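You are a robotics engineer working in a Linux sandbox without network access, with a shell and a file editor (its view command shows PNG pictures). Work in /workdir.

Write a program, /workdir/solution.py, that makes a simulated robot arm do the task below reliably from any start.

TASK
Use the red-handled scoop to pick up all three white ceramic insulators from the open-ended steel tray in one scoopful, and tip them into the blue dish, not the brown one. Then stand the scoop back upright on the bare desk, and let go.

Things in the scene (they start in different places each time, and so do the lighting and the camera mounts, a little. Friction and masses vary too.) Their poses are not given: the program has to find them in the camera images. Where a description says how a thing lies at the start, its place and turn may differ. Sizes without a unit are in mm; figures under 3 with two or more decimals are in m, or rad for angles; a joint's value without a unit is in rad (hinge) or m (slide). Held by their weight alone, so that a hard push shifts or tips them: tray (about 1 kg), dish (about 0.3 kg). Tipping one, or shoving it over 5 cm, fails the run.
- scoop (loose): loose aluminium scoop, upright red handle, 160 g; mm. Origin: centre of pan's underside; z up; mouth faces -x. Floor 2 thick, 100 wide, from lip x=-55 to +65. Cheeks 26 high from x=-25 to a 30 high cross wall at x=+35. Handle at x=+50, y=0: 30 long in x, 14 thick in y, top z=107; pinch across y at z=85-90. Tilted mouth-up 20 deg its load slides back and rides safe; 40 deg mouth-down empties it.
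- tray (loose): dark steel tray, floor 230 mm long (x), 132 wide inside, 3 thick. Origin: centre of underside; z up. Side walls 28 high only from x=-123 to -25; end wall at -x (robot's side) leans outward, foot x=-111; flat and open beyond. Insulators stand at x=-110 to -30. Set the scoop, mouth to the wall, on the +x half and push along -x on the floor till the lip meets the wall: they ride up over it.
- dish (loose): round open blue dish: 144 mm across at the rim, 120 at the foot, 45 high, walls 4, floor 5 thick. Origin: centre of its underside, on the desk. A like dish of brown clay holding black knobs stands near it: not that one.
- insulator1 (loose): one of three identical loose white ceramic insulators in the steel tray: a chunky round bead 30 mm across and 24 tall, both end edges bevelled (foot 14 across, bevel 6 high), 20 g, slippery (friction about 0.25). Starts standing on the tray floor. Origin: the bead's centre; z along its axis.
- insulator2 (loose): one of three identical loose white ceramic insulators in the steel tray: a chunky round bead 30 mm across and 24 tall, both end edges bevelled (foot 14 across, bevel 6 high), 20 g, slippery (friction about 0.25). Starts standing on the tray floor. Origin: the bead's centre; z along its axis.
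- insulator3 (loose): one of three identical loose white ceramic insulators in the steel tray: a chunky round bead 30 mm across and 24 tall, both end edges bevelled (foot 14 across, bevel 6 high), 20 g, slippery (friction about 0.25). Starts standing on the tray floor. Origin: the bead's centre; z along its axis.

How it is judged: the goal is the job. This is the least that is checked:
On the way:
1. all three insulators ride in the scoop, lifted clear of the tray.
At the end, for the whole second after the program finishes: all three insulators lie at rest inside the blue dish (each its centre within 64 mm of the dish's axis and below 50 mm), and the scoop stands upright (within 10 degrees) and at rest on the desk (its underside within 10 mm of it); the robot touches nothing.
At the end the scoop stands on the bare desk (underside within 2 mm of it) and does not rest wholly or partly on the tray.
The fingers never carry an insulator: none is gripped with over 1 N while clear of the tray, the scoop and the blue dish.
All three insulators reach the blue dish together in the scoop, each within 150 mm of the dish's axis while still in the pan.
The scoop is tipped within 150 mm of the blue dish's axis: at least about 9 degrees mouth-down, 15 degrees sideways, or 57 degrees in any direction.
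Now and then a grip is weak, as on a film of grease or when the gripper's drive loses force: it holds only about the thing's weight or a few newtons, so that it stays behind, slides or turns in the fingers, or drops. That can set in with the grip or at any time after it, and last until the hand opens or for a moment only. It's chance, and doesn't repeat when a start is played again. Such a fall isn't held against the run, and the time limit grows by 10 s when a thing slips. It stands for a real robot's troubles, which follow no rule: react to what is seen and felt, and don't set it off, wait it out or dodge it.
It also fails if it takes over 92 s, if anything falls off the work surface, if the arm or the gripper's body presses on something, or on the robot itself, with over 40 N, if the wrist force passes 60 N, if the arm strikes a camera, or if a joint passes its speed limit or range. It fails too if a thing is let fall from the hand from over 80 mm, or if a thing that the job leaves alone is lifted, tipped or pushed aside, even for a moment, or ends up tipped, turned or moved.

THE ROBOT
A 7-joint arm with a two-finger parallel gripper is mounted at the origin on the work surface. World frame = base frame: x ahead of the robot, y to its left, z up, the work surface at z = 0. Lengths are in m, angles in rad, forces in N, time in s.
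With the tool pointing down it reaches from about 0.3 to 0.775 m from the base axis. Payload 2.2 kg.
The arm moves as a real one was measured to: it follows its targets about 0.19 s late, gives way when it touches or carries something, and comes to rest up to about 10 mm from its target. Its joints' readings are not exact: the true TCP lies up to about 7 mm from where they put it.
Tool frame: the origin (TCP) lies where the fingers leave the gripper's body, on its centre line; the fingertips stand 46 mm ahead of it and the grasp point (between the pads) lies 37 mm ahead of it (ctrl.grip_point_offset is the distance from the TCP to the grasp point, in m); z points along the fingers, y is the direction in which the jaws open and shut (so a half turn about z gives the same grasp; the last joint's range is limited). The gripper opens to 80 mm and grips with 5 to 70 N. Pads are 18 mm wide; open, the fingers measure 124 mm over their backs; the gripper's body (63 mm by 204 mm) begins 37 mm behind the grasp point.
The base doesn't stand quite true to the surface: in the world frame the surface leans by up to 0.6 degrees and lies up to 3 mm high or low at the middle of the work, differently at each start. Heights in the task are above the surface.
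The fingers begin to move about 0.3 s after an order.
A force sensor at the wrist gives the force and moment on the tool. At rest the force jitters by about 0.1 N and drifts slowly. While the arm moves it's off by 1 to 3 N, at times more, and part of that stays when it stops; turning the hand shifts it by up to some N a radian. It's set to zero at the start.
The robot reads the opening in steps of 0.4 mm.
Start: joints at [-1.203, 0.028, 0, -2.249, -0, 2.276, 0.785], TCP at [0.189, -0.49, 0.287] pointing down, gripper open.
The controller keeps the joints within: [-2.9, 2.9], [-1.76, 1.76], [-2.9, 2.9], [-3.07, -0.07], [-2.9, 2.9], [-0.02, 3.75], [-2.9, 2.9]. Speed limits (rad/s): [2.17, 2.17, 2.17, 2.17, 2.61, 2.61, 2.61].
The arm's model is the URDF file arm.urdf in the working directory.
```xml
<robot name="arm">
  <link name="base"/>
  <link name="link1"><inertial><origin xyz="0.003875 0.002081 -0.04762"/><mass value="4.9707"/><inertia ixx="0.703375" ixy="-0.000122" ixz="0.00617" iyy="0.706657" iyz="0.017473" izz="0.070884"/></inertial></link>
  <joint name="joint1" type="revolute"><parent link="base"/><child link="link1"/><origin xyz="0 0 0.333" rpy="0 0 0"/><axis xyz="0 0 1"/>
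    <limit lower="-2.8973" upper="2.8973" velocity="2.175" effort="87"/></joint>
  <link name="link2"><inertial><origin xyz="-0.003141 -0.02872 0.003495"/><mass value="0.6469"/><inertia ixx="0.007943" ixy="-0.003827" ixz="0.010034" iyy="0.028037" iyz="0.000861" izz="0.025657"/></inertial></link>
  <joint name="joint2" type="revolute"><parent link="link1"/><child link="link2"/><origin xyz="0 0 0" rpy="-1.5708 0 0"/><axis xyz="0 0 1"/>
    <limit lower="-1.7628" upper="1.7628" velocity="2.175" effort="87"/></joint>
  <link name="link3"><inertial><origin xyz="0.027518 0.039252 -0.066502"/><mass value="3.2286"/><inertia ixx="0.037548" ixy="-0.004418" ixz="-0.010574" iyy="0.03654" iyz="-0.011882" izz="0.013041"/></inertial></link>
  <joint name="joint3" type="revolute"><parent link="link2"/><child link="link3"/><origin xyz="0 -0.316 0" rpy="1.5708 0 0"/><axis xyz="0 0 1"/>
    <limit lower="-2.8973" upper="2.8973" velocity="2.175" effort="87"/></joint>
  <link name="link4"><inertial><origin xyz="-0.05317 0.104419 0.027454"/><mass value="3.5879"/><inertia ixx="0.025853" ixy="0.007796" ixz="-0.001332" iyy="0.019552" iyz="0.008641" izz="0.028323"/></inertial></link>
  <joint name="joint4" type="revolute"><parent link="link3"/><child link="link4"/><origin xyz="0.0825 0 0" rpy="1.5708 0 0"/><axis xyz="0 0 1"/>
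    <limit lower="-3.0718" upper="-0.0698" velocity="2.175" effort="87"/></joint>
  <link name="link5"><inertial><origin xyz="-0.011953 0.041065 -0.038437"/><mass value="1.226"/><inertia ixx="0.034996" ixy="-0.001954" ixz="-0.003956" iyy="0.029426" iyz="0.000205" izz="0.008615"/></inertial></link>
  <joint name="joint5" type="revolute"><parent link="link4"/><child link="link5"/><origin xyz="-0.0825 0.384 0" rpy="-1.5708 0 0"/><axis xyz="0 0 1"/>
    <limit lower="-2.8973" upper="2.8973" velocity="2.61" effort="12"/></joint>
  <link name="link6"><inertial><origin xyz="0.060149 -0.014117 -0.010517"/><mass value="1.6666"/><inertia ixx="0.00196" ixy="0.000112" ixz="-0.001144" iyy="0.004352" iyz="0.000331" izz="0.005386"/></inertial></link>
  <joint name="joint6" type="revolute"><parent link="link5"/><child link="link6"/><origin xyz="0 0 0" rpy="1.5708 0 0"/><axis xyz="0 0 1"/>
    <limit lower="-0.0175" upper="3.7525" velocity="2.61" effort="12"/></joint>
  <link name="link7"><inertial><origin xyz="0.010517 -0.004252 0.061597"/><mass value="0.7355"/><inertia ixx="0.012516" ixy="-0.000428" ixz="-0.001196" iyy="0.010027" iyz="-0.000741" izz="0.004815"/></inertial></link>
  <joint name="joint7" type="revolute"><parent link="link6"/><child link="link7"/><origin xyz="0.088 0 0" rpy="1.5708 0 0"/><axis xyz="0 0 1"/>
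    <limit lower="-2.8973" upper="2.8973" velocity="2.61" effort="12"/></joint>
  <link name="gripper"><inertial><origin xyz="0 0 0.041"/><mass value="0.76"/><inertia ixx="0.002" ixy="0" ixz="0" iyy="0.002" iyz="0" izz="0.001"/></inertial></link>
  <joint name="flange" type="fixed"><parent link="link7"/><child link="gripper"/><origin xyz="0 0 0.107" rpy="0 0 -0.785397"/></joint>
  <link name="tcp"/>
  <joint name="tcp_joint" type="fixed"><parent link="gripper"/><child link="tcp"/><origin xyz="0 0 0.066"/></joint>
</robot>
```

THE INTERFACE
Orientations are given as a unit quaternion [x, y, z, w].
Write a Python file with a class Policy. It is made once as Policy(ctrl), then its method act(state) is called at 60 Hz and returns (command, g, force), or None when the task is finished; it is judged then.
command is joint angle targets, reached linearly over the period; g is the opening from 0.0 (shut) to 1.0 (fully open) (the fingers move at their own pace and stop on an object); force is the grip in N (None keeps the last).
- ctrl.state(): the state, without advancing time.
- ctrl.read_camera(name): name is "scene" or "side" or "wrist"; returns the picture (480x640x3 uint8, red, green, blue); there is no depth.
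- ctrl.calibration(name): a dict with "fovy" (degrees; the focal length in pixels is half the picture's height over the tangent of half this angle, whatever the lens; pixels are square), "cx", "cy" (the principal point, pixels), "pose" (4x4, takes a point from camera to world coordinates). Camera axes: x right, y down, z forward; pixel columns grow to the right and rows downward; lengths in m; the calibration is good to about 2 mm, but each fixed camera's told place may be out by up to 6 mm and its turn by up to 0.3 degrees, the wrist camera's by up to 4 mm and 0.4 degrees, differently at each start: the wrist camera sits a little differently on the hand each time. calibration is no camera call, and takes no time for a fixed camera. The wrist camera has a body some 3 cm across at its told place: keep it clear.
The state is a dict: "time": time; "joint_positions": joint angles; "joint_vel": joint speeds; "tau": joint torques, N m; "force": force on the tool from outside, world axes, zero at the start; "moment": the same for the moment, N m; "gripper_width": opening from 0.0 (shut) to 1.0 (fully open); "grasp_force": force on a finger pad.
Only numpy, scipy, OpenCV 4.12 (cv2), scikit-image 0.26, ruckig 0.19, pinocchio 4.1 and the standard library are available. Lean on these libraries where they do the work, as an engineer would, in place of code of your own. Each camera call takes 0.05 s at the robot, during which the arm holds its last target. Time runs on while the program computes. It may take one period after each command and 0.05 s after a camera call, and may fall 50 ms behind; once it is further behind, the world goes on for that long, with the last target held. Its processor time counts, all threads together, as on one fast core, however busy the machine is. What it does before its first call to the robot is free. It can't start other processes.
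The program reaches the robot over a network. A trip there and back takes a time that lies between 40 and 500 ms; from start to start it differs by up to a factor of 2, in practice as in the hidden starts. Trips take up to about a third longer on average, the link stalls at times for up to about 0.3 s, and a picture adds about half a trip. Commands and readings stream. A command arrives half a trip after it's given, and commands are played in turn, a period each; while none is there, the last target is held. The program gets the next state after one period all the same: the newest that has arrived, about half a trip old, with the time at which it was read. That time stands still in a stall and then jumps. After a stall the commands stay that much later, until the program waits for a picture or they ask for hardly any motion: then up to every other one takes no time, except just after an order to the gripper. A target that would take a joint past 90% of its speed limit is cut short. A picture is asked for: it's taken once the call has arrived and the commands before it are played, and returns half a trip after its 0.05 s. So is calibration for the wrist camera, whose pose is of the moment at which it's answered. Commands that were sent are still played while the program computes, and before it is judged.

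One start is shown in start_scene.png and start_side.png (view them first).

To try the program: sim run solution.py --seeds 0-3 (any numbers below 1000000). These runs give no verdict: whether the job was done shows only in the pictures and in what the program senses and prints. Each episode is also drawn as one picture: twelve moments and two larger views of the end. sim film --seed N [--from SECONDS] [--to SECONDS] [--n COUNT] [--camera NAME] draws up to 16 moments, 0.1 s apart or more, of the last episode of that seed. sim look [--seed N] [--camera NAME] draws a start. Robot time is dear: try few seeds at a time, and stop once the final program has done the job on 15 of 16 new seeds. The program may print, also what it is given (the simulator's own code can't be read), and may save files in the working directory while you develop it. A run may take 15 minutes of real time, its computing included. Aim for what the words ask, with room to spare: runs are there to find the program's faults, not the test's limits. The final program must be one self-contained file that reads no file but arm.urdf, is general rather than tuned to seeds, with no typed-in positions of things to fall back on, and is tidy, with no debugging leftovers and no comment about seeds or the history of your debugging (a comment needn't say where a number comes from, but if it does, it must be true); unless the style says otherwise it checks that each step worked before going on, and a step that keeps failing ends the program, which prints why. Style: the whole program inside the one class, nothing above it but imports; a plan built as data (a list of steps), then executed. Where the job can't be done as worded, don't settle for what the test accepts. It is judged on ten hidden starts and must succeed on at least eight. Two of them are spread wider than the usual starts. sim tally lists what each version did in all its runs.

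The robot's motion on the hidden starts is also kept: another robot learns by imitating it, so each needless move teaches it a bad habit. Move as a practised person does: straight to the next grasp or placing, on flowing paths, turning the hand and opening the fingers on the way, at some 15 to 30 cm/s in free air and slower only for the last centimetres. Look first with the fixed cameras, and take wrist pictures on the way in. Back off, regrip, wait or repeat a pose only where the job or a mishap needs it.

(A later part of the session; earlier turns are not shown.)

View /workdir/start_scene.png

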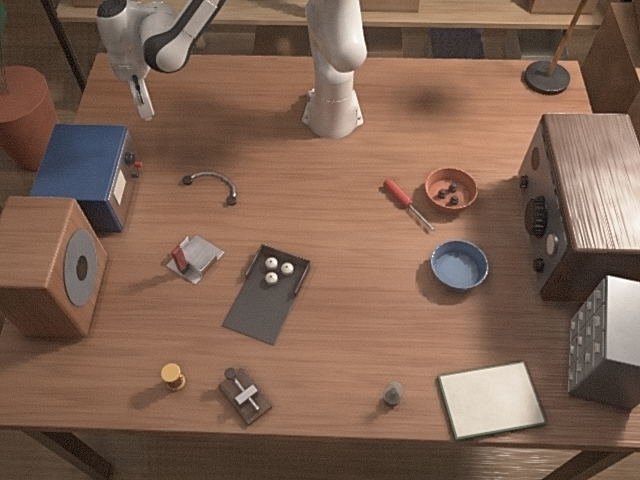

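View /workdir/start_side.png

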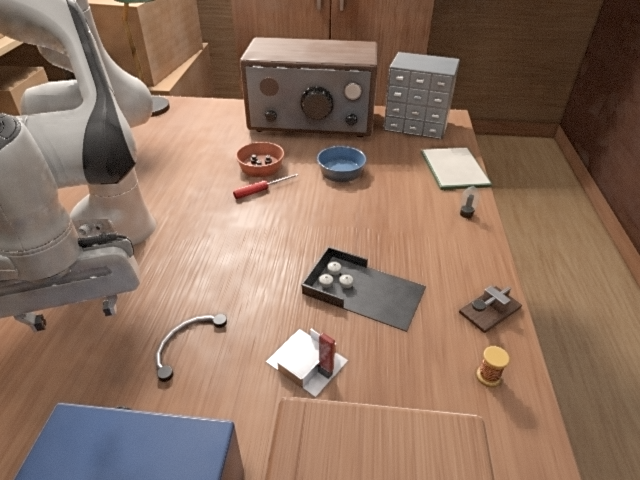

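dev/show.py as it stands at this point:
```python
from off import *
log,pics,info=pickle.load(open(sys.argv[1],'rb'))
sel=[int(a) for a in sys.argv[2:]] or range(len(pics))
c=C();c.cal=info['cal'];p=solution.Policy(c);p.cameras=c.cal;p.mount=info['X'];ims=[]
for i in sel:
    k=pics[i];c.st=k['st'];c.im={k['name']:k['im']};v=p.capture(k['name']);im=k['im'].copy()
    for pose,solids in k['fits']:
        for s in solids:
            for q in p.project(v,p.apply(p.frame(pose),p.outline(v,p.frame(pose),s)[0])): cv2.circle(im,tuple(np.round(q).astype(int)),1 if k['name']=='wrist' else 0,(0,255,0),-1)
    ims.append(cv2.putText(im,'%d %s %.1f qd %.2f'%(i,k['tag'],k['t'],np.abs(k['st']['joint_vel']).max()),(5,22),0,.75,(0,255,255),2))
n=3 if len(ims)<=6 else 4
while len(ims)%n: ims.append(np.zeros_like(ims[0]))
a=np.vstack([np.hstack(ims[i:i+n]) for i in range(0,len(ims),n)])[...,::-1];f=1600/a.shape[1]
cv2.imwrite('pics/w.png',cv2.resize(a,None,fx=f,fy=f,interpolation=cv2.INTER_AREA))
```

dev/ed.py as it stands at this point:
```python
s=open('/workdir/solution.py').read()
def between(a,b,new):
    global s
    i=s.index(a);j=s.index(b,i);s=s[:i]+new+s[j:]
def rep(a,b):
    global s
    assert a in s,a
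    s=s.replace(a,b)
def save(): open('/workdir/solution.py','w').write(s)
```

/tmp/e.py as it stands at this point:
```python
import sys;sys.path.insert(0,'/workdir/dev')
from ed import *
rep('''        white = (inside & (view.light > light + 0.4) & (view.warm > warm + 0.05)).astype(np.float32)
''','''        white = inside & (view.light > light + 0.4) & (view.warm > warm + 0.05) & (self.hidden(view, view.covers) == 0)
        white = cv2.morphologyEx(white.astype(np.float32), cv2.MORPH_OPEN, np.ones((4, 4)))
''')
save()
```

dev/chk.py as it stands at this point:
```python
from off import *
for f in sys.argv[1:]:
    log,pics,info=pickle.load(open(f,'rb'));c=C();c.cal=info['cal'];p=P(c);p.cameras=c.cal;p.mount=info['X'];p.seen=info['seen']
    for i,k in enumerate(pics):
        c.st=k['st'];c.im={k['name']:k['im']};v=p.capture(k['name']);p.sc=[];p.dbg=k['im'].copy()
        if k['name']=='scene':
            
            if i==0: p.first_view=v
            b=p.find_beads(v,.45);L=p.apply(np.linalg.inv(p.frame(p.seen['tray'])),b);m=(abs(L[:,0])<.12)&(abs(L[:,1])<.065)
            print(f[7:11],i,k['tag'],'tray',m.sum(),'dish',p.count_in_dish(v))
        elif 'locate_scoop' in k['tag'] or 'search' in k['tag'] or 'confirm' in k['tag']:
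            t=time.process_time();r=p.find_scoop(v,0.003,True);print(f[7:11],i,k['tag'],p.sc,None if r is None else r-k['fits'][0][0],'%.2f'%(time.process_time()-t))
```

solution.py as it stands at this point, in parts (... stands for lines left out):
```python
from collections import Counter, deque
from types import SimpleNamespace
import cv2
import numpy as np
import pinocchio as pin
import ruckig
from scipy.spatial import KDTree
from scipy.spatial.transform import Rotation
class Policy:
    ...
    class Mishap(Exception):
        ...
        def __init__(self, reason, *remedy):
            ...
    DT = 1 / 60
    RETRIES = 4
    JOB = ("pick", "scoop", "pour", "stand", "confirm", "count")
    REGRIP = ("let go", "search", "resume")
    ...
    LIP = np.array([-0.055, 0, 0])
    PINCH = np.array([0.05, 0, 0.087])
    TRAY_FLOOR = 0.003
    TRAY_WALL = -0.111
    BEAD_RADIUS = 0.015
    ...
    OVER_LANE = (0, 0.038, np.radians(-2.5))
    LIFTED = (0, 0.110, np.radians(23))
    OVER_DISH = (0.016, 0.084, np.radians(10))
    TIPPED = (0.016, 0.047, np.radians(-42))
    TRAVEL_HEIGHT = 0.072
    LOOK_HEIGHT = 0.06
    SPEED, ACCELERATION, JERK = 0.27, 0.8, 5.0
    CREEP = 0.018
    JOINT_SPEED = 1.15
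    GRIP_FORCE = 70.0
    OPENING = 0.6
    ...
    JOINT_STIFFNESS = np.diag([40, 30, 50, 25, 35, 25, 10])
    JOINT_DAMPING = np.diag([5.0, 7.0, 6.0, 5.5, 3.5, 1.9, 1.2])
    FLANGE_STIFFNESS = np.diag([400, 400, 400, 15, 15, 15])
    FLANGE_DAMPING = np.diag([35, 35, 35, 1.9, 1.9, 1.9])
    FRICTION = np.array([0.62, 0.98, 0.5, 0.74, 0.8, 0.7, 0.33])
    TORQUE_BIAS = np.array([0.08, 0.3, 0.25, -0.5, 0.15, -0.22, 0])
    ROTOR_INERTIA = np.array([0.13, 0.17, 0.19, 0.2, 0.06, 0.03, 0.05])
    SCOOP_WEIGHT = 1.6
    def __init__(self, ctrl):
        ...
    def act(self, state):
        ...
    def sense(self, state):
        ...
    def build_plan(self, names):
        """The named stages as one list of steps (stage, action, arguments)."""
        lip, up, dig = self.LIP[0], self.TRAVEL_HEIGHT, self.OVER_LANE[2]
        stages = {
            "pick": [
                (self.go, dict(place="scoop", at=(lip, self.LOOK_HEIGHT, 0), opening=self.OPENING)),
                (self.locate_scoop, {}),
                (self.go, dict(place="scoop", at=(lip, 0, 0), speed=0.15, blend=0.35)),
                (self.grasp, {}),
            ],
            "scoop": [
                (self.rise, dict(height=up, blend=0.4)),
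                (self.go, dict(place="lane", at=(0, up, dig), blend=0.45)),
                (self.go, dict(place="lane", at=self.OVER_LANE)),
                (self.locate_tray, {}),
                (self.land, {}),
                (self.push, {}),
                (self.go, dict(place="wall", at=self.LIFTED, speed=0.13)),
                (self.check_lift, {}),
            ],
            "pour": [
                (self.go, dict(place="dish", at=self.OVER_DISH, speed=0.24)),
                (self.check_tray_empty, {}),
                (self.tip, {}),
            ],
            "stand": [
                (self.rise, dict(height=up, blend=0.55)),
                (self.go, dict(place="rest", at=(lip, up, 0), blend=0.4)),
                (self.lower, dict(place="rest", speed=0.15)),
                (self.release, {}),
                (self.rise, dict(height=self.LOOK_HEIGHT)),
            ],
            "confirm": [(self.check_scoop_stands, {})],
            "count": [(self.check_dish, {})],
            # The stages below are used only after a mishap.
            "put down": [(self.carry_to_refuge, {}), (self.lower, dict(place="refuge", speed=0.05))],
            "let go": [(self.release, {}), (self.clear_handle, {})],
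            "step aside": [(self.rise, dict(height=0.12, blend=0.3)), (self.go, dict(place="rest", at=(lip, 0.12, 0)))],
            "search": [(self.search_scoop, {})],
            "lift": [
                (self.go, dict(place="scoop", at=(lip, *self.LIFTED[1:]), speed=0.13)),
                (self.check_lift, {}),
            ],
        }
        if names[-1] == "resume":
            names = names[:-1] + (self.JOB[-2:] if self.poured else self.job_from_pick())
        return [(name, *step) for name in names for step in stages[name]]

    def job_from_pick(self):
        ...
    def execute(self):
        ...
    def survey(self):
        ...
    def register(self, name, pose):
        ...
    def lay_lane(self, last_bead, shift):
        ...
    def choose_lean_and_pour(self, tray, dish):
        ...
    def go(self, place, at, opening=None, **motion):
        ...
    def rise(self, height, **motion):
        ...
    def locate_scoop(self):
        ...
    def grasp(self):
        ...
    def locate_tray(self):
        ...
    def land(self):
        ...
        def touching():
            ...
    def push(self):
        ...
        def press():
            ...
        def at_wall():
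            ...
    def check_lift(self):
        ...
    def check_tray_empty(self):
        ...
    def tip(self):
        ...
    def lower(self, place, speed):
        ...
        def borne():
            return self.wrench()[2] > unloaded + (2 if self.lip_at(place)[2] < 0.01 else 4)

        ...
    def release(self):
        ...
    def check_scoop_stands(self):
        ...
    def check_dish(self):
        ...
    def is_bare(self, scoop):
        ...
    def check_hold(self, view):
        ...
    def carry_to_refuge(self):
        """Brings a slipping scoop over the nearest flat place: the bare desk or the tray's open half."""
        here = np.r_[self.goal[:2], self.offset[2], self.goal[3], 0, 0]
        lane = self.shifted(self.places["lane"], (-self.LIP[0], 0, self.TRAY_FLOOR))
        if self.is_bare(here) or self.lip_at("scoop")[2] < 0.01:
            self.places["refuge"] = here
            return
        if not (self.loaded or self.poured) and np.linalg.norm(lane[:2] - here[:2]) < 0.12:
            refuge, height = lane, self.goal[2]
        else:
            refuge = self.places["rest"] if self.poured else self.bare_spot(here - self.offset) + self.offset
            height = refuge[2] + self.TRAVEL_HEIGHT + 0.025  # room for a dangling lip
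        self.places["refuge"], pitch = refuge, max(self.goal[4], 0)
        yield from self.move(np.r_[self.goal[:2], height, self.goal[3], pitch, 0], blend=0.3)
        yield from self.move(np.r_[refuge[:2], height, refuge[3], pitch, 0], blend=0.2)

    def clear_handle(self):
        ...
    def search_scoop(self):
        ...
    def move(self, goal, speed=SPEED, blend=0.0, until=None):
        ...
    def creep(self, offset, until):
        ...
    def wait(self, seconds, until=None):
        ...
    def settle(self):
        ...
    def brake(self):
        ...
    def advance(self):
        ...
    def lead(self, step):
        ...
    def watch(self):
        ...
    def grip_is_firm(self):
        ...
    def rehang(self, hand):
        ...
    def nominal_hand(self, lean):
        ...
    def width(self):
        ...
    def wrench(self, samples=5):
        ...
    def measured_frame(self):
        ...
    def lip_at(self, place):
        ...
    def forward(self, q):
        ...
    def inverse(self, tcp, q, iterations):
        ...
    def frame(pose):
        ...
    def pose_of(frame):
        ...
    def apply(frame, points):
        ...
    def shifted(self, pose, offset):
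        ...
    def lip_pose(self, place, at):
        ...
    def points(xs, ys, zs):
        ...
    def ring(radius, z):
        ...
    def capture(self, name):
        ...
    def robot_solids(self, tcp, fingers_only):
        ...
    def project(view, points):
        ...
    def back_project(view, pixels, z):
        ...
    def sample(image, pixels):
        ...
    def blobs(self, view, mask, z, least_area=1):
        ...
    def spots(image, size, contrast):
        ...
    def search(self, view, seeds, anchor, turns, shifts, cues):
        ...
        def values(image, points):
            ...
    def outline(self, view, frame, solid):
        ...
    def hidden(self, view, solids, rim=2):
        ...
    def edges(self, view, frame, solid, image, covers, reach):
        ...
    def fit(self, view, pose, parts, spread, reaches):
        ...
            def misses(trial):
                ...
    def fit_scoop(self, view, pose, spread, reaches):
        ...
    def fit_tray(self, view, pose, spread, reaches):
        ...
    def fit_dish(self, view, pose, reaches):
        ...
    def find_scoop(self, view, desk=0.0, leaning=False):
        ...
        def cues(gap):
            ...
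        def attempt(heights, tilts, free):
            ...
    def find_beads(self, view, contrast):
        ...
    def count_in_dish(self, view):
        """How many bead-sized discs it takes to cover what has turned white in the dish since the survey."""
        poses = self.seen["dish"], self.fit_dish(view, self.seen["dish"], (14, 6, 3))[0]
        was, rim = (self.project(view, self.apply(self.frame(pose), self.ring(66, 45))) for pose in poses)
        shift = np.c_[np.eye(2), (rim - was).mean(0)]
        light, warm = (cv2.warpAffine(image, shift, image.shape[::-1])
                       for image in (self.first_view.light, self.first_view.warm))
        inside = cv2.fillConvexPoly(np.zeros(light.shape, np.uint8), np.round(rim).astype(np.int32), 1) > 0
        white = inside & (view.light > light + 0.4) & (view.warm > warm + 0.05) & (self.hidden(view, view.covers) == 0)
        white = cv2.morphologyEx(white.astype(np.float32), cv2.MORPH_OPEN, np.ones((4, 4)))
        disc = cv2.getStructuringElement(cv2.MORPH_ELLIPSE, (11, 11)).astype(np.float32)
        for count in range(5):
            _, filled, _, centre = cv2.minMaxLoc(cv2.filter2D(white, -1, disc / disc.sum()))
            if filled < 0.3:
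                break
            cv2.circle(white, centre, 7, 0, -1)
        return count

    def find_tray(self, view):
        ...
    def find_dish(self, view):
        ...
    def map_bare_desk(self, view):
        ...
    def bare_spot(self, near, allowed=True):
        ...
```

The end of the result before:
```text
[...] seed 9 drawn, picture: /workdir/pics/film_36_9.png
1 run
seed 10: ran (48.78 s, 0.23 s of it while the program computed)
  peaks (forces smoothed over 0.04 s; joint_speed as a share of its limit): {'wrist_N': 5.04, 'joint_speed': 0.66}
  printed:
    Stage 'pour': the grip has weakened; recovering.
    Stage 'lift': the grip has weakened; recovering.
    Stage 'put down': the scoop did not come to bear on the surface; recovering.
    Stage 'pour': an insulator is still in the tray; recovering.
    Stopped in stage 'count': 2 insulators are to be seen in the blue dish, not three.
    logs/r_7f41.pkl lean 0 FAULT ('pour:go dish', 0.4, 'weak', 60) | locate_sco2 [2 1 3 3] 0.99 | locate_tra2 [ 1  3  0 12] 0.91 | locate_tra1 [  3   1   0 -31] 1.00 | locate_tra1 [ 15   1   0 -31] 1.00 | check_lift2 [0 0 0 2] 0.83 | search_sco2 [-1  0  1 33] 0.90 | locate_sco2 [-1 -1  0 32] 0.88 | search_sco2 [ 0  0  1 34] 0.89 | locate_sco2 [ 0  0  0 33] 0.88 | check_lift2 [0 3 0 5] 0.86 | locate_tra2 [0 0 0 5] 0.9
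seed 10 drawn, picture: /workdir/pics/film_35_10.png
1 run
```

```bash
cd /workdir; python dev/show.py logs/r_7f41.pkl 3 4 5 6 7 8 9 10 11 12 13 16 && python - <<'E'
import cv2,numpy as np
a=[cv2.imread('pics/film_%s.png'%n)[675:] for n in ('37_8','36_9','38_6')]
cv2.imwrite('pics/z.png',cv2.resize(np.vstack(a),None,fx=.8,fy=.8,interpolation=cv2.INTER_AREA));print('ok')
E
python dev/plot.py logs/r_7f41.pkl 11 30
```

```text
delay 0.28500000000000014
Traceback (most recent call last):
  File "/workdir/dev/show.py", line 6, in <module>
    k=pics[i];c.st=k['st'];c.im={k['name']:k['im']};v=p.capture(k['name']);im=k['im'].copy()
      ~~~~^^^
IndexError: list index out of range
```

```bash
cd /workdir; python dev/show.py logs/r_7f41.pkl 3 4 5 6 7 8 9 10 11 12 13 -1 && python - <<'E'
import cv2,numpy as np
a=[cv2.imread('pics/film_%s.png'%n)[675:] for n in ('37_8','36_9','38_6')]
cv2.imwrite('pics/z.png',cv2.resize(np.vstack(a),None,fx=.8,fy=.8,interpolation=cv2.INTER_AREA));print('ok')
E
```

```text
ok
```

View /workdir/pics/w.png

View /workdir/pics/z.png

View /workdir/pics/p.png

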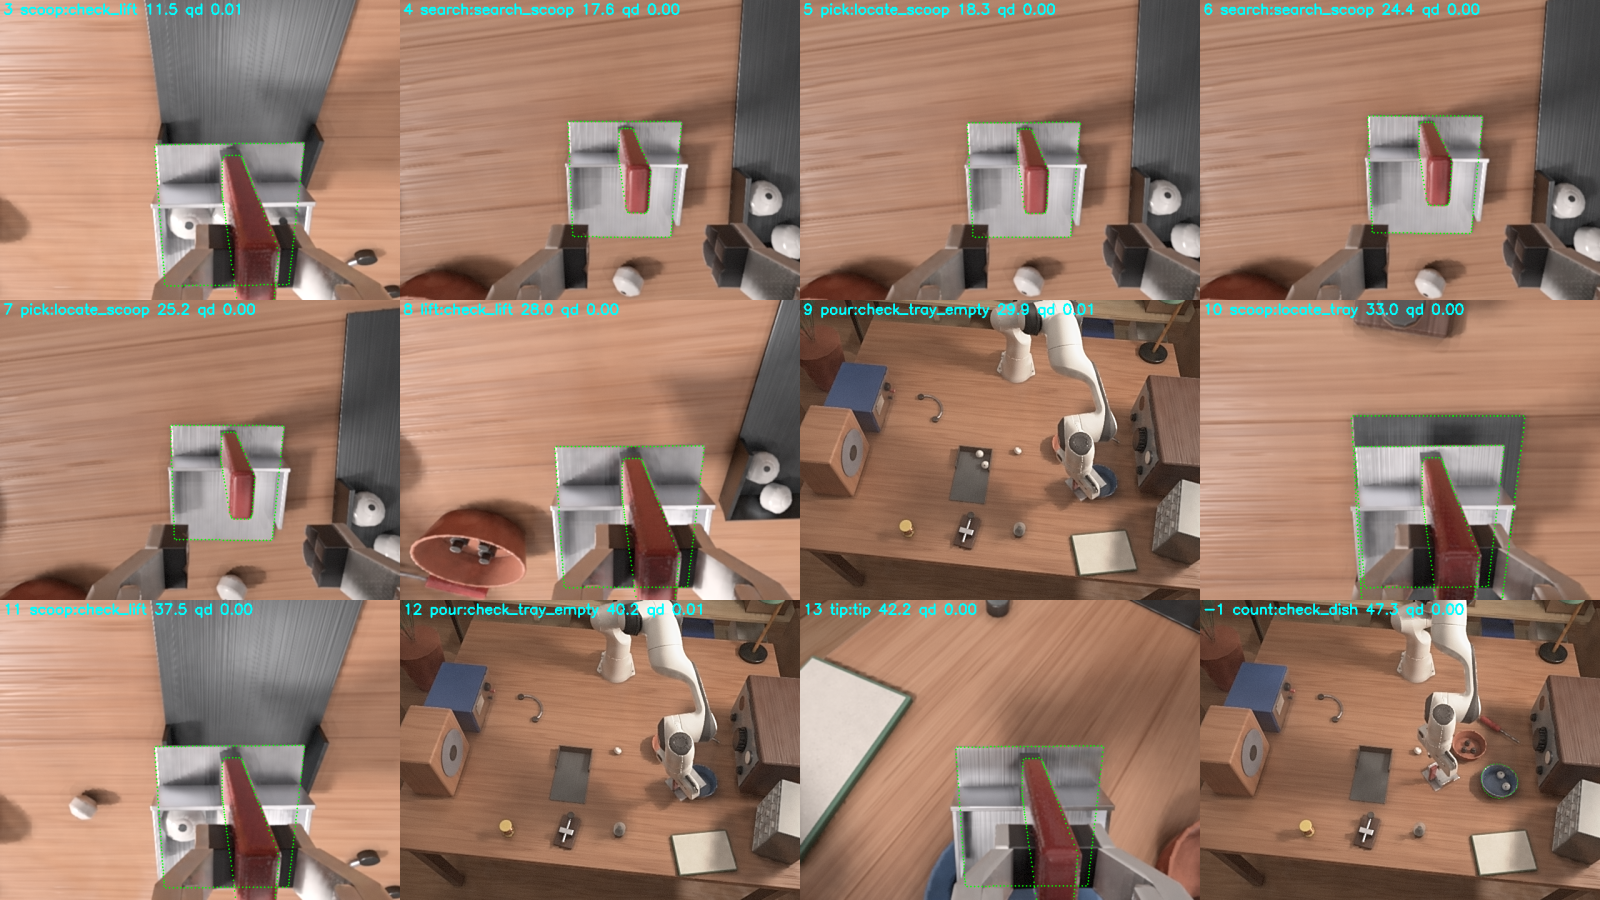

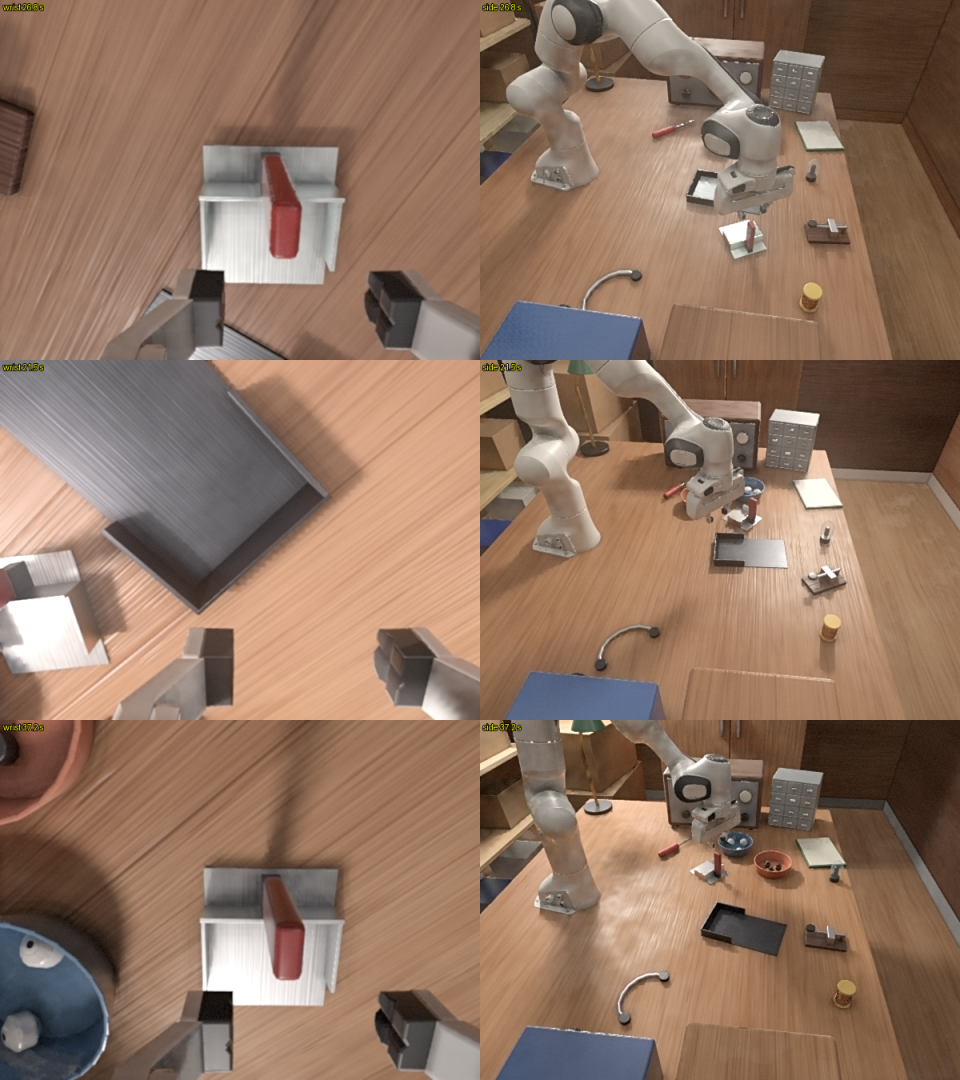

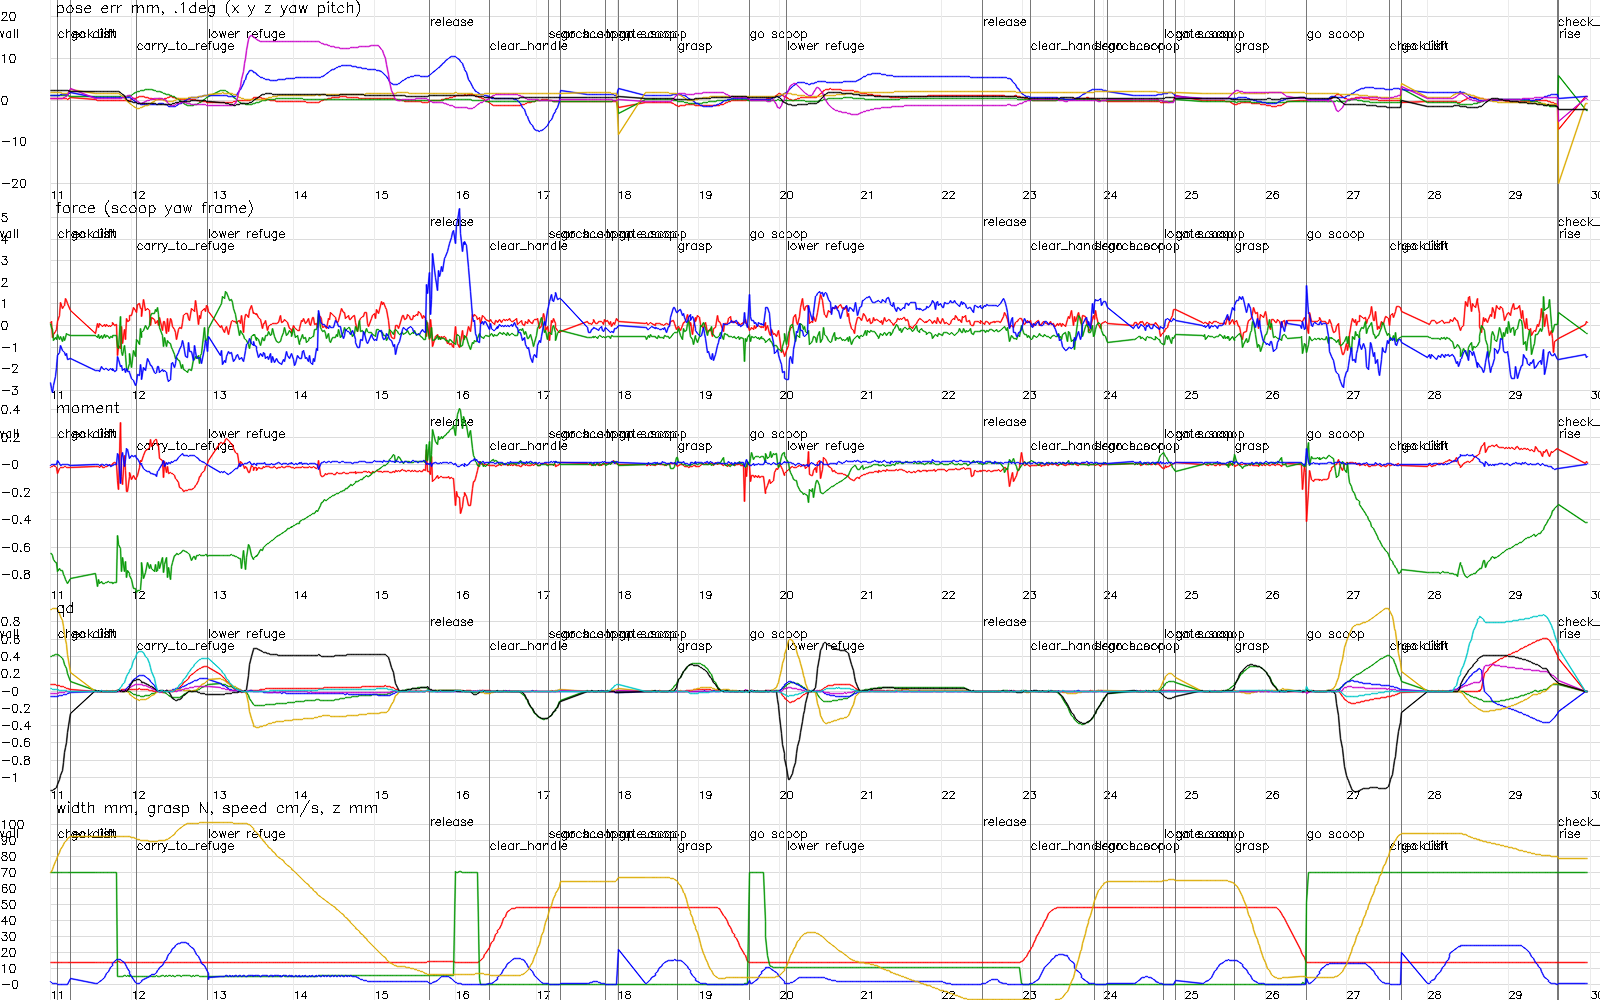

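```bash
cd /workdir; cat > /tmp/e.py <<'E'
import sys;sys.path.insert(0,'/workdir/dev')
from ed import *
rep("view.light > light + 0.4","view.light > light + 0.3")
rep('dict(place="refuge", speed=0.05)','dict(place="refuge", speed=0.08)')
rep('''        if not (self.loaded or self.poured) and np.linalg.norm(lane[:2] - here[:2]) < 0.12:
            refuge, height = lane, self.goal[2]
''','''        if not self.poured and np.linalg.norm(lane[:2] - here[:2]) < 0.15:
            refuge, height = lane, self.goal[2]
            self.loaded = False  # whatever spills into the tray is gathered by scooping again
''')
rep('''            return self.wrench()[2] > unloaded + (2 if self.lip_at(place)[2] < 0.01 else 4)
''','''            height = self.lip_at(place)[2]  # well below zero once weak fingers slide down the handle
            return height < -0.008 or self.wrench()[2] > unloaded + (2 if height < 0.01 else 4)
''')
save()
E
python /tmp/e.py; python dev/chk.py logs/r_*.pkl | grep -E "(count|confirm).*dish [0-9]"; sed -n 1,470p solution.py
```

```text
0c0b 8 count:check_dish tray 0 dish 3
2952 13 count:check_dish tray 0 dish 3
526c 19 confirm:check_end tray 0 dish 3
776c 9 confirm:check_end tray 0 dish 4
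7f41 15 count:check_dish tray 0 dish 2
bfbb 13 count:check_dish tray 0 dish 3
d10d 8 count:check_dish tray 0 dish 3
dbb9 9 confirm:check_end tray 0 dish 3
e73c 10 confirm:check_end tray 0 dish 2
e8b6 9 confirm:check_end tray 0 dish 3
fa16 18 count:check_dish tray 0 dish 1
from collections import Counter, deque
from types import SimpleNamespace

import cv2
import numpy as np
import pinocchio as pin
import ruckig
from scipy.spatial import KDTree
from scipy.spatial.transform import Rotation


class Policy:
    """Scoops three insulators from the tray, tips them into the blue dish, stands the scoop up.

    A pose is (x, y, z, yaw, pitch, roll); positive pitch is mouth-up. All motion is planned as
    the pose of the scoop: before the grasp, the pose at which the hand would be holding it.
    """

    class Mishap(Exception):
        """A step did not work; `remedy` names the stages that put it right (none: give up)."""

        def __init__(self, reason, *remedy):
            super().__init__(reason)
            self.remedy = remedy

    DT = 1 / 60
    RETRIES = 4
    JOB = ("pick", "scoop", "pour", "stand", "confirm", "count")
    REGRIP = ("let go", "search", "resume")

    # Geometry in the things' own frames, m.
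    LIP = np.array([-0.055, 0, 0])
    PINCH = np.array([0.05, 0, 0.087])
    TRAY_FLOOR = 0.003
    TRAY_WALL = -0.111
    BEAD_RADIUS = 0.015

    # The lip's x and z, and the pitch, relative to the place named.
    OVER_LANE = (0, 0.038, np.radians(-2.5))
    LIFTED = (0, 0.110, np.radians(23))
    OVER_DISH = (0.016, 0.084, np.radians(10))
    TIPPED = (0.016, 0.047, np.radians(-42))
    TRAVEL_HEIGHT = 0.072
    LOOK_HEIGHT = 0.06

    SPEED, ACCELERATION, JERK = 0.27, 0.8, 5.0
    CREEP = 0.018
    JOINT_SPEED = 1.15
    GRIP_FORCE = 70.0
    OPENING = 0.6

    # The arm's servo and drives, fitted to its logged torques (SI units).
    JOINT_STIFFNESS = np.diag([40, 30, 50, 25, 35, 25, 10])
    JOINT_DAMPING = np.diag([5.0, 7.0, 6.0, 5.5, 3.5, 1.9, 1.2])
    FLANGE_STIFFNESS = np.diag([400, 400, 400, 15, 15, 15])
    FLANGE_DAMPING = np.diag([35, 35, 35, 1.9, 1.9, 1.9])
    FRICTION = np.array([0.62, 0.98, 0.5, 0.74, 0.8, 0.7, 0.33])
    TORQUE_BIAS = np.array([0.08, 0.3, 0.25, -0.5, 0.15, -0.22, 0])
    ROTOR_INERTIA = np.array([0.13, 0.17, 0.19, 0.2, 0.06, 0.03, 0.05])
    SCOOP_WEIGHT = 1.6

    def __init__(self, ctrl):
        cv2.setNumThreads(1)
        self.ctrl = ctrl
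        self.model = pin.buildModelFromUrdf("arm.urdf")
        self.data = self.model.createData()
        self.tcp_id = self.model.getFrameId("tcp")
        self.flange_id = self.model.getFrameId("gripper")
        self.model.gravity.setZero()
        self.q_min = self.model.lowerPositionLimit + 0.08
        self.q_max = self.model.upperPositionLimit - 0.08
        self.q_max[3] = -0.55  # short of the straight elbow

        mm = self.points
        self.scoop_floor = mm((-55, 65), (-50, 50), (2,))
        self.scoop_pan = mm((-25, 37), (-50, 50), (0, 30))
        self.scoop_handle = np.r_[mm((37, 64), (-5, 5), (22, 105)), mm((39, 62), (-6, 6), (22, 104))]
        self.tray_floor = mm((-115, 115), (-70, 70), (3,))
        self.tray_walls = mm((-123, -25), (-70, 70), (0, 31))
        self.dish_body = np.r_[self.ring(72, 45), self.ring(60, 0)]

        self.places = {}
        self.registered = set()
        self.legs = []
        self.pace = 1.0
        self.velocity, self.sliding = np.zeros(7), np.zeros(7)
        self.wrenches = deque(maxlen=45)
        self.opening = 1.0
        self.holding = self.loaded = self.poured = False
        self.run = self.execute()

    def act(self, state):
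        self.sense(state)
        return next(self.run, None)

    def sense(self, state):
        self.state = state
        self.wrenches.append(np.r_[state["force"], state["moment"]])

    # ------------------------------------------------------------------ the plan

    def build_plan(self, names):
        """The named stages as one list of steps (stage, action, arguments)."""
        lip, up, dig = self.LIP[0], self.TRAVEL_HEIGHT, self.OVER_LANE[2]
        stages = {
            "pick": [
                (self.go, dict(place="scoop", at=(lip, self.LOOK_HEIGHT, 0), opening=self.OPENING)),
                (self.locate_scoop, {}),
                (self.go, dict(place="scoop", at=(lip, 0, 0), speed=0.15, blend=0.35)),
                (self.grasp, {}),
            ],
            "scoop": [
                (self.rise, dict(height=up, blend=0.4)),
                (self.go, dict(place="lane", at=(0, up, dig), blend=0.45)),
                (self.go, dict(place="lane", at=self.OVER_LANE)),
                (self.locate_tray, {}),
                (self.land, {}),
                (self.push, {}),
                (self.go, dict(place="wall", at=self.LIFTED, speed=0.13)),
                (self.check_lift, {}),
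            ],
            "pour": [
                (self.go, dict(place="dish", at=self.OVER_DISH, speed=0.24)),
                (self.check_tray_empty, {}),
                (self.tip, {}),
            ],
            "stand": [
                (self.rise, dict(height=up, blend=0.55)),
                (self.go, dict(place="rest", at=(lip, up, 0), blend=0.4)),
                (self.lower, dict(place="rest", speed=0.15)),
                (self.release, {}),
                (self.rise, dict(height=self.LOOK_HEIGHT)),
            ],
            "confirm": [(self.check_scoop_stands, {})],
            "count": [(self.check_dish, {})],
            # The stages below are used only after a mishap.
            "put down": [(self.carry_to_refuge, {}), (self.lower, dict(place="refuge", speed=0.08))],
            "let go": [(self.release, {}), (self.clear_handle, {})],
            "step aside": [(self.rise, dict(height=0.12, blend=0.3)), (self.go, dict(place="rest", at=(lip, 0.12, 0)))],
            "search": [(self.search_scoop, {})],
            "lift": [
                (self.go, dict(place="scoop", at=(lip, *self.LIFTED[1:]), speed=0.13)),
                (self.check_lift, {}),
            ],
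        }
        if names[-1] == "resume":
            names = names[:-1] + (self.JOB[-2:] if self.poured else self.job_from_pick())
        return [(name, *step) for name in names for step in stages[name]]

    def job_from_pick(self):
        """The stages that are left if the scoop has to be picked up now."""
        if self.poured:
            return "pick", *self.JOB[-3:]
        return ("pick", "lift", *self.JOB[2:]) if self.loaded else self.JOB

    def execute(self):
        failures = Counter()
        try:
            self.survey()
        except self.Mishap as mishap:
            print(f"Stopped: {mishap}.")
            return
        plan = deque(self.build_plan(self.JOB))
        while plan:
            self.stage, action, arguments = plan.popleft()
            try:
                yield from action(**arguments)
            except self.Mishap as mishap:
                yield from self.brake()
                failures[self.stage] += 1
                if not mishap.remedy or failures[self.stage] > self.RETRIES:
                    print(f"Stopped in stage '{self.stage}': {mishap}.")
                    return
                print(f"Stage '{self.stage}': {mishap}; recovering.")
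                plan = deque(self.build_plan(mishap.remedy))
        print("Done: three insulators are in the blue dish and the scoop stands on the desk.")

    def survey(self):
        """Finds everything with the scene camera, and chooses how to hold and where to pour."""
        self.cameras = {name: self.ctrl.calibration(name) for name in ("scene", "side", "wrist")}
        self.q = np.array(self.state["joint_positions"])
        self.mount = np.linalg.inv(self.forward(self.q)) @ self.cameras["wrist"]["pose"]
        view = self.first_view = self.capture("scene")
        scoop, dish = self.find_scoop(view), self.find_dish(view)
        tray, beads = self.find_tray(view)
        for name, pose in (("scoop", scoop), ("tray with three insulators", tray), ("blue dish", dish)):
            if pose is None:
                raise self.Mishap(f"the {name} is not to be seen")
        self.seen = dict(scoop=scoop, tray=tray, dish=dish)
        self.places.update(scoop=scoop, tray=tray)

        # The hindmost insulator wedges the other two apart: centre the lane on the row they form.
        middle = beads[np.argmax(beads[:, 0]), 1]
        row = np.r_[beads[:, 1], middle - 2 * self.BEAD_RADIUS, middle + 2 * self.BEAD_RADIUS]
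        self.lay_lane(beads[:, 0].max(), np.clip((row.min() + row.max()) / 2, -0.007, 0.007))

        self.lean, dish[3] = self.choose_lean_and_pour(tray, dish)
        self.map_bare_desk(view)
        self.seen["rest"] = self.bare_spot(dish, self.desk.unhiding)
        self.offset = np.zeros(6)
        self.hand = self.nominal_hand(self.lean)
        self.goal = self.pose_of(self.forward(self.q) @ np.linalg.inv(self.hand))

    def register(self, name, pose):
        """Takes over a pose measured with the wrist camera.

        The first one of each thing also tells how the scene camera's places lie for the arm."""
        if name not in self.registered:
            self.registered.add(name)
            self.offset = np.r_[pose[:3] - self.seen[name][:3], 0, 0, 0]
            self.places.update({other: seen + self.offset for other, seen in self.seen.items()})
        self.places[name] = pose
        self.lay_lane(*self.lane)

    def lay_lane(self, last_bead, shift):
        """The two ends of the lip's run along the tray."""
        self.lane = last_bead, shift
        self.places["lane"] = self.shifted(self.places["tray"], (last_bead + self.BEAD_RADIUS + 0.014, shift, 0))
        self.places["wall"] = self.shifted(self.places["tray"], (self.TRAY_WALL, shift, 0))

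    def choose_lean_and_pour(self, tray, dish):
        """The hand's lean on the handle and the pouring direction that suit the arm best."""
        best = (np.inf, 0, 0)
        landed = self.lip_pose(self.places["lane"], self.OVER_LANE)
        lifted = self.lip_pose(self.places["wall"], self.LIFTED)
        for lean in (0, 0.15, 0.3):
            if best[0] < 12 * lean + 1.5:
                break
            hand = self.nominal_hand(lean)
            q_landed = self.inverse(self.frame(landed) @ hand, np.array([0, 0.7, 0, -1.5, 0, 2.2, 0.8]), 10)
            q_lifted = self.inverse(self.frame(lifted) @ hand, q_landed, 5)
            for yaw in np.arctan2(dish[1], dish[0]) - np.radians(np.arange(0, 101, 12.5)):
                turned = np.r_[dish[:3], yaw, 0, 0]
                over, tipped = self.lip_pose(turned, self.OVER_DISH), self.lip_pose(turned, self.TIPPED)
                path, overhang = [q_landed, q_lifted], 0
                for pose in np.r_[np.linspace(lifted, over, 6)[1:], np.linspace(over, tipped, 6)[1:]]:
                    tcp = self.frame(pose) @ hand
                    path.append(self.inverse(tcp, path[-1], 3))
                    side = np.sign(dish[1] - tray[1])
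                    overhang = max(overhang, side * (tcp[1, 3] - dish[1]) + np.abs(tcp[1, :2]) @ (0.032, 0.102))
                margin = np.minimum(path - self.q_min, self.q_max - path).min(0)
                cost = (np.sum(np.diff(path[1:], axis=0) ** 2) + 40 * np.maximum(0.25 - margin, 0).sum()
                        + 100 * max(overhang - 0.11, 0) + 12 * lean)
                best = min(best, (cost, lean, yaw))
        return best[1:]

    # ------------------------------------------------------------------ the steps

    def go(self, place, at, opening=None, **motion):
        if opening is not None:
            self.opening = opening
        return (yield from self.move(self.lip_pose(self.places[place], at), **motion))

    def rise(self, height, **motion):
        """Straight up to a height over the desk, levelling the scoop on the way."""
        yield from self.move(np.r_[self.goal[:2], self.offset[2] + height, self.goal[3], 0, 0], **motion)

    def locate_scoop(self):
        yield from self.settle()
        scoop = self.find_scoop(self.capture("wrist"), self.places["scoop"][2], leaning=bool(self.registered))
        if scoop is None:
            raise self.Mishap("the scoop is not under the hand", "search", "resume")
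        self.register("scoop", scoop)
        self.rehang(self.nominal_hand(self.lean))
        off = self.pose_of(np.linalg.inv(self.frame(scoop)) @ self.frame(self.goal))
        if np.hypot(off[0], off[1]) > 0.03 or np.abs(off[3:]).max() > 0.25 or off[2] < 0.04:
            raise self.Mishap("the hand is not squarely over the scoop", *self.job_from_pick())

    def grasp(self):
        self.opening = 0.0
        yield from self.wait(1.8, until=self.grip_is_firm)
        if not (self.grip_is_firm() and 0.011 < self.width() < 0.017):
            raise self.Mishap("the handle is not firmly between the fingers", *self.REGRIP)
        # The pads centre and square the handle; only its place and pitch between them are free.
        held = self.pose_of(np.linalg.inv(self.frame(self.places["scoop"])) @ self.measured_frame())
        self.rehang(self.frame(held * (1, 0, 1, 0, 1, 0)) @ self.hand)
        self.holding = True

    def locate_tray(self):
        yield from self.settle()
        view = self.capture("wrist")
        self.check_hold(view)
        scoop = view.tcp @ np.linalg.inv(self.hand)
        view.covers += [self.apply(scoop, part) for part in (self.scoop_floor, self.scoop_pan, self.scoop_handle)]
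        fits = [self.fit_tray(view, self.shifted(self.places["tray"], (x, 0, 0)),
                              (0.01, 0.01, 0.003, 0.03, 1e-4, 1e-4), (28, 12, 5, 3)) for x in (0, -0.012)]
        tray, support = max(fits, key=lambda fit: fit[1])
        if support < 0.6:
            raise self.Mishap("the tray is not under the scoop", *self.JOB[1:])
        self.register("tray", tray)

    def land(self):
        """Sets the lip on the tray floor behind the insulators."""
        self.unloaded = self.wrench()

        def touching():
            change = self.wrench() - self.unloaded
            return self.lip_at("lane")[2] < self.TRAY_FLOOR + 0.007 and (change[2] > 2.0 or change[4] > 0.15)

        yield from self.go("lane", (0, self.TRAY_FLOOR + 0.003, self.OVER_LANE[2]), speed=0.1, blend=0.2)
        if not (yield from self.creep((0, 0, -0.02), touching)):
            raise self.Mishap("the lip did not meet the tray floor", *self.REGRIP)

    def push(self):
        """Slides the lip along the floor, pressing lightly, until it meets the end wall."""
        end = self.lip_pose(self.places["wall"], (0, self.lip_at("lane")[2] - 0.006, self.OVER_LANE[2]))
        moments = []

        def press():
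            excess = self.wrench()[2] - self.unloaded[2] - 2.5
            self.goal[2] = np.clip(self.goal[2] + 0.002 * excess * self.DT, end[2] - 0.005, end[2] + 0.004)
            moments.append(self.wrench()[4])

        def at_wall():
            return self.lip_at("wall")[0] < 0.008 and self.wrench()[4] < sliding - 0.3

        yield from self.move(end, speed=0.07, blend=0.15, until=press)
        sliding = np.median(moments[len(moments) // 2:])
        if not (yield from self.creep(-0.02 * self.frame(self.places["wall"])[:3, 0], at_wall)):
            raise self.Mishap("the lip did not meet the end wall", *self.REGRIP)

    def check_lift(self):
        yield from self.settle()
        self.check_hold(self.capture("wrist"))
        self.loaded = True

    def check_tray_empty(self):
        yield from self.wait(self.DT)
        view = self.capture("scene")
        view.covers.append(self.apply(self.measured_frame(), self.points((-70, 80), (-65, 65), (-5, 45))))
        beads = self.apply(np.linalg.inv(self.frame(self.seen["tray"])), self.find_beads(view, 0.45))
        beads = beads[(beads[:, 0] > -0.115) & (beads[:, 0] < 0.08) & (np.abs(beads[:, 1]) < 0.06)]
        if len(beads):
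            self.loaded = False
            self.lay_lane(max(self.lane[0], beads[:, 0].max()), np.clip(beads[:, 1].mean(), -0.011, 0.011))
            raise self.Mishap("an insulator is still in the tray", *self.JOB[1:])

    def tip(self):
        """Tips the scoop over the dish; the pan empties while the hold is checked."""
        self.stage = "tip"
        yield from self.go("dish", self.TIPPED, speed=0.15)
        yield from self.settle()
        self.poured = True
        self.check_hold(self.capture("wrist"))

    def lower(self, place, speed):
        """Lowers the scoop until the surface bears it."""
        unloaded = self.wrench(45)[2]

        def borne():
            height = self.lip_at(place)[2]  # well below zero once weak fingers slide down the handle
            return height < -0.008 or self.wrench()[2] > unloaded + (2 if height < 0.01 else 4)

        if not ((yield from self.go(place, (self.LIP[0], 0.007, 0), speed=speed, blend=0.15, until=borne))
                or (yield from self.creep((0, 0, -0.025), borne))):
            raise self.Mishap("the scoop did not come to bear on the surface", *self.REGRIP)
        self.places["scoop"] = self.places[place]

    def release(self):
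        """Opens the fingers, and takes the pressure off the surface meanwhile."""
        self.holding = False
        self.opening = self.OPENING
        relieved = max(self.goal[2], self.pose_of(self.measured_frame())[2] - 0.001)
        yield from self.move(np.r_[self.goal[:2], min(relieved, self.goal[2] + 0.01), self.goal[3:]])
        if not (yield from self.wait(2.0, until=lambda: self.width() > 0.02)):
            raise self.Mishap("the fingers do not open")

    def check_scoop_stands(self):
        yield from self.settle()
        scoop = self.places["scoop"]
        if np.linalg.norm(scoop[:2] - self.goal[:2]) < 0.03:
            scoop = self.find_scoop(self.capture("wrist"), scoop[2], leaning=True)
            if scoop is None:
                raise self.Mishap("the scoop is not where it was put", "search", "resume")
        self.places["scoop"] = scoop
        if np.abs(scoop[4:]).max() > 0.1 or not self.is_bare(scoop):
            raise self.Mishap("the scoop does not stand on the bare desk", *self.job_from_pick())

    def check_dish(self):
        yield from self.wait(self.DT)
        view = self.capture("scene")
        count = self.count_in_dish(view)
        if count < 3:
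            rim = self.project(view, self.apply(self.frame(self.seen["dish"]), self.ring(50, 45)))
            if self.sample(self.hidden(view, view.covers), rim[None]).any():
                raise self.Mishap("the arm hides the blue dish", "step aside", "count")
            raise self.Mishap(f"{count} insulators are to be seen in the blue dish, not three")

    def is_bare(self, scoop):
        """Whether there is nothing but bare desk under a scoop at this pose."""
        floor = self.apply(self.frame(scoop - self.offset), self.points((-55, 5, 65), (-50, 0, 50), (0,)))
        return self.desk.clearance[self.desk.tree.query(floor[:, :2])[1]].min() > 0.005

    def check_hold(self, view):
        """Measures where the scoop sits in the hand, and fails if it has slipped."""
        expected = self.pose_of(view.tcp @ np.linalg.inv(self.hand))
        scoop, support = self.fit_scoop(view, expected, (0.004, 0.004, 0.004, 0.01, 0.003, 0.003), (24, 10, 4, 3))
        moved = (np.linalg.inv(self.frame(expected)) @ self.frame(scoop))[:3, 3]
        if support < 0.68 or np.hypot(moved[0], moved[2]) > 0.005 or abs(moved[1]) > 0.007:
            raise self.Mishap("the scoop has slipped in the fingers", "put down", *self.REGRIP)
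        self.rehang(np.linalg.inv(self.frame(scoop)) @ view.tcp)

    def carry_to_refuge(self):
        """Brings a slipping scoop over the nearest flat place: the bare desk or the tray's open half."""
        here = np.r_[self.goal[:2], self.offset[2], self.goal[3], 0, 0]
        lane = self.shifted(self.places["lane"], (-self.LIP[0], 0, self.TRAY_FLOOR))
        if self.is_bare(here) or self.lip_at("scoop")[2] < 0.01:
            self.places["refuge"] = here
            return
        if not self.poured and np.linalg.norm(lane[:2] - here[:2]) < 0.15:
            refuge, height = lane, self.goal[2]
            self.loaded = False  # whatever spills into the tray is gathered by scooping again
        else:
            refuge = self.places["rest"] if self.poured else self.bare_spot(here - self.offset) + self.offset
            height = refuge[2] + self.TRAVEL_HEIGHT + 0.025  # room for a dangling lip
        self.places["refuge"], pitch = refuge, max(self.goal[4], 0)
        yield from self.move(np.r_[self.goal[:2], height, self.goal[3], pitch, 0], blend=0.3)
        yield from self.move(np.r_[refuge[:2], height, refuge[3], pitch, 0], blend=0.2)

    def clear_handle(self):
        yield from self.rise(max(self.LOOK_HEIGHT, self.goal[2] - self.offset[2] + 0.01))

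    def search_scoop(self):
        """Looks for a scoop that has left the hand with every camera, then again from higher up."""
        for height in (None, 0.2):
            if height:
                yield from self.rise(height)
            yield from self.settle()
            for name in ("wrist", "side", "scene"):
                close = name == "wrist"
                scoop = self.find_scoop(self.capture(name), self.offset[2] if close else 0, leaning=True)
                if scoop is not None:
                    self.places["scoop"] = scoop if close else scoop + self.offset
                    height = self.places["scoop"][2] - self.offset[2] + self.LOOK_HEIGHT
                    if height > self.goal[2] - self.offset[2] + 0.01:
                        yield from self.rise(height)
                    return
        raise self.Mishap("the scoop is not to be seen standing anywhere")

    # ------------------------------------------------------------------ motion

    def move(self, goal, speed=SPEED, blend=0.0, until=None):
        """Starts a straight leg and plays it until `blend` seconds are left; the next leg overlaps it.

        Returns True if `until` stopped it."""
        delta = goal - self.goal
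        hand_travel = (self.frame(goal) - self.frame(self.goal)) @ self.hand[:, 3]
        length = max(np.linalg.norm(delta[:3]), np.linalg.norm(hand_travel), 0.2 * np.linalg.norm(delta[3:]), 1e-4)
        limits = ruckig.InputParameter(1)
        limits.target_position = [length]
        limits.max_velocity, limits.max_acceleration, limits.max_jerk = [speed], [self.ACCELERATION], [self.JERK]
        leg = SimpleNamespace(direction=delta / length, length=length, profile=ruckig.Trajectory(1), time=0.0)
        ruckig.Ruckig(1).calculate(limits, leg.profile)
        self.legs.append(leg)
        self.goal = np.array(goal)
        while leg.time < leg.profile.duration - blend:
            yield self.advance()
            self.watch()
            if until and until():
                self.goal, self.legs = self.pose, []
                return True
        return False

    def creep(self, offset, until):
        """A slow guarded move; True if the contact was felt."""
        return ((yield from self.move(self.goal + np.r_[offset, 0, 0, 0], self.CREEP, until=until))
                or (yield from self.wait(0.4, until)))

    def wait(self, seconds, until=None):
        for _ in range(round(seconds / self.DT)):
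```

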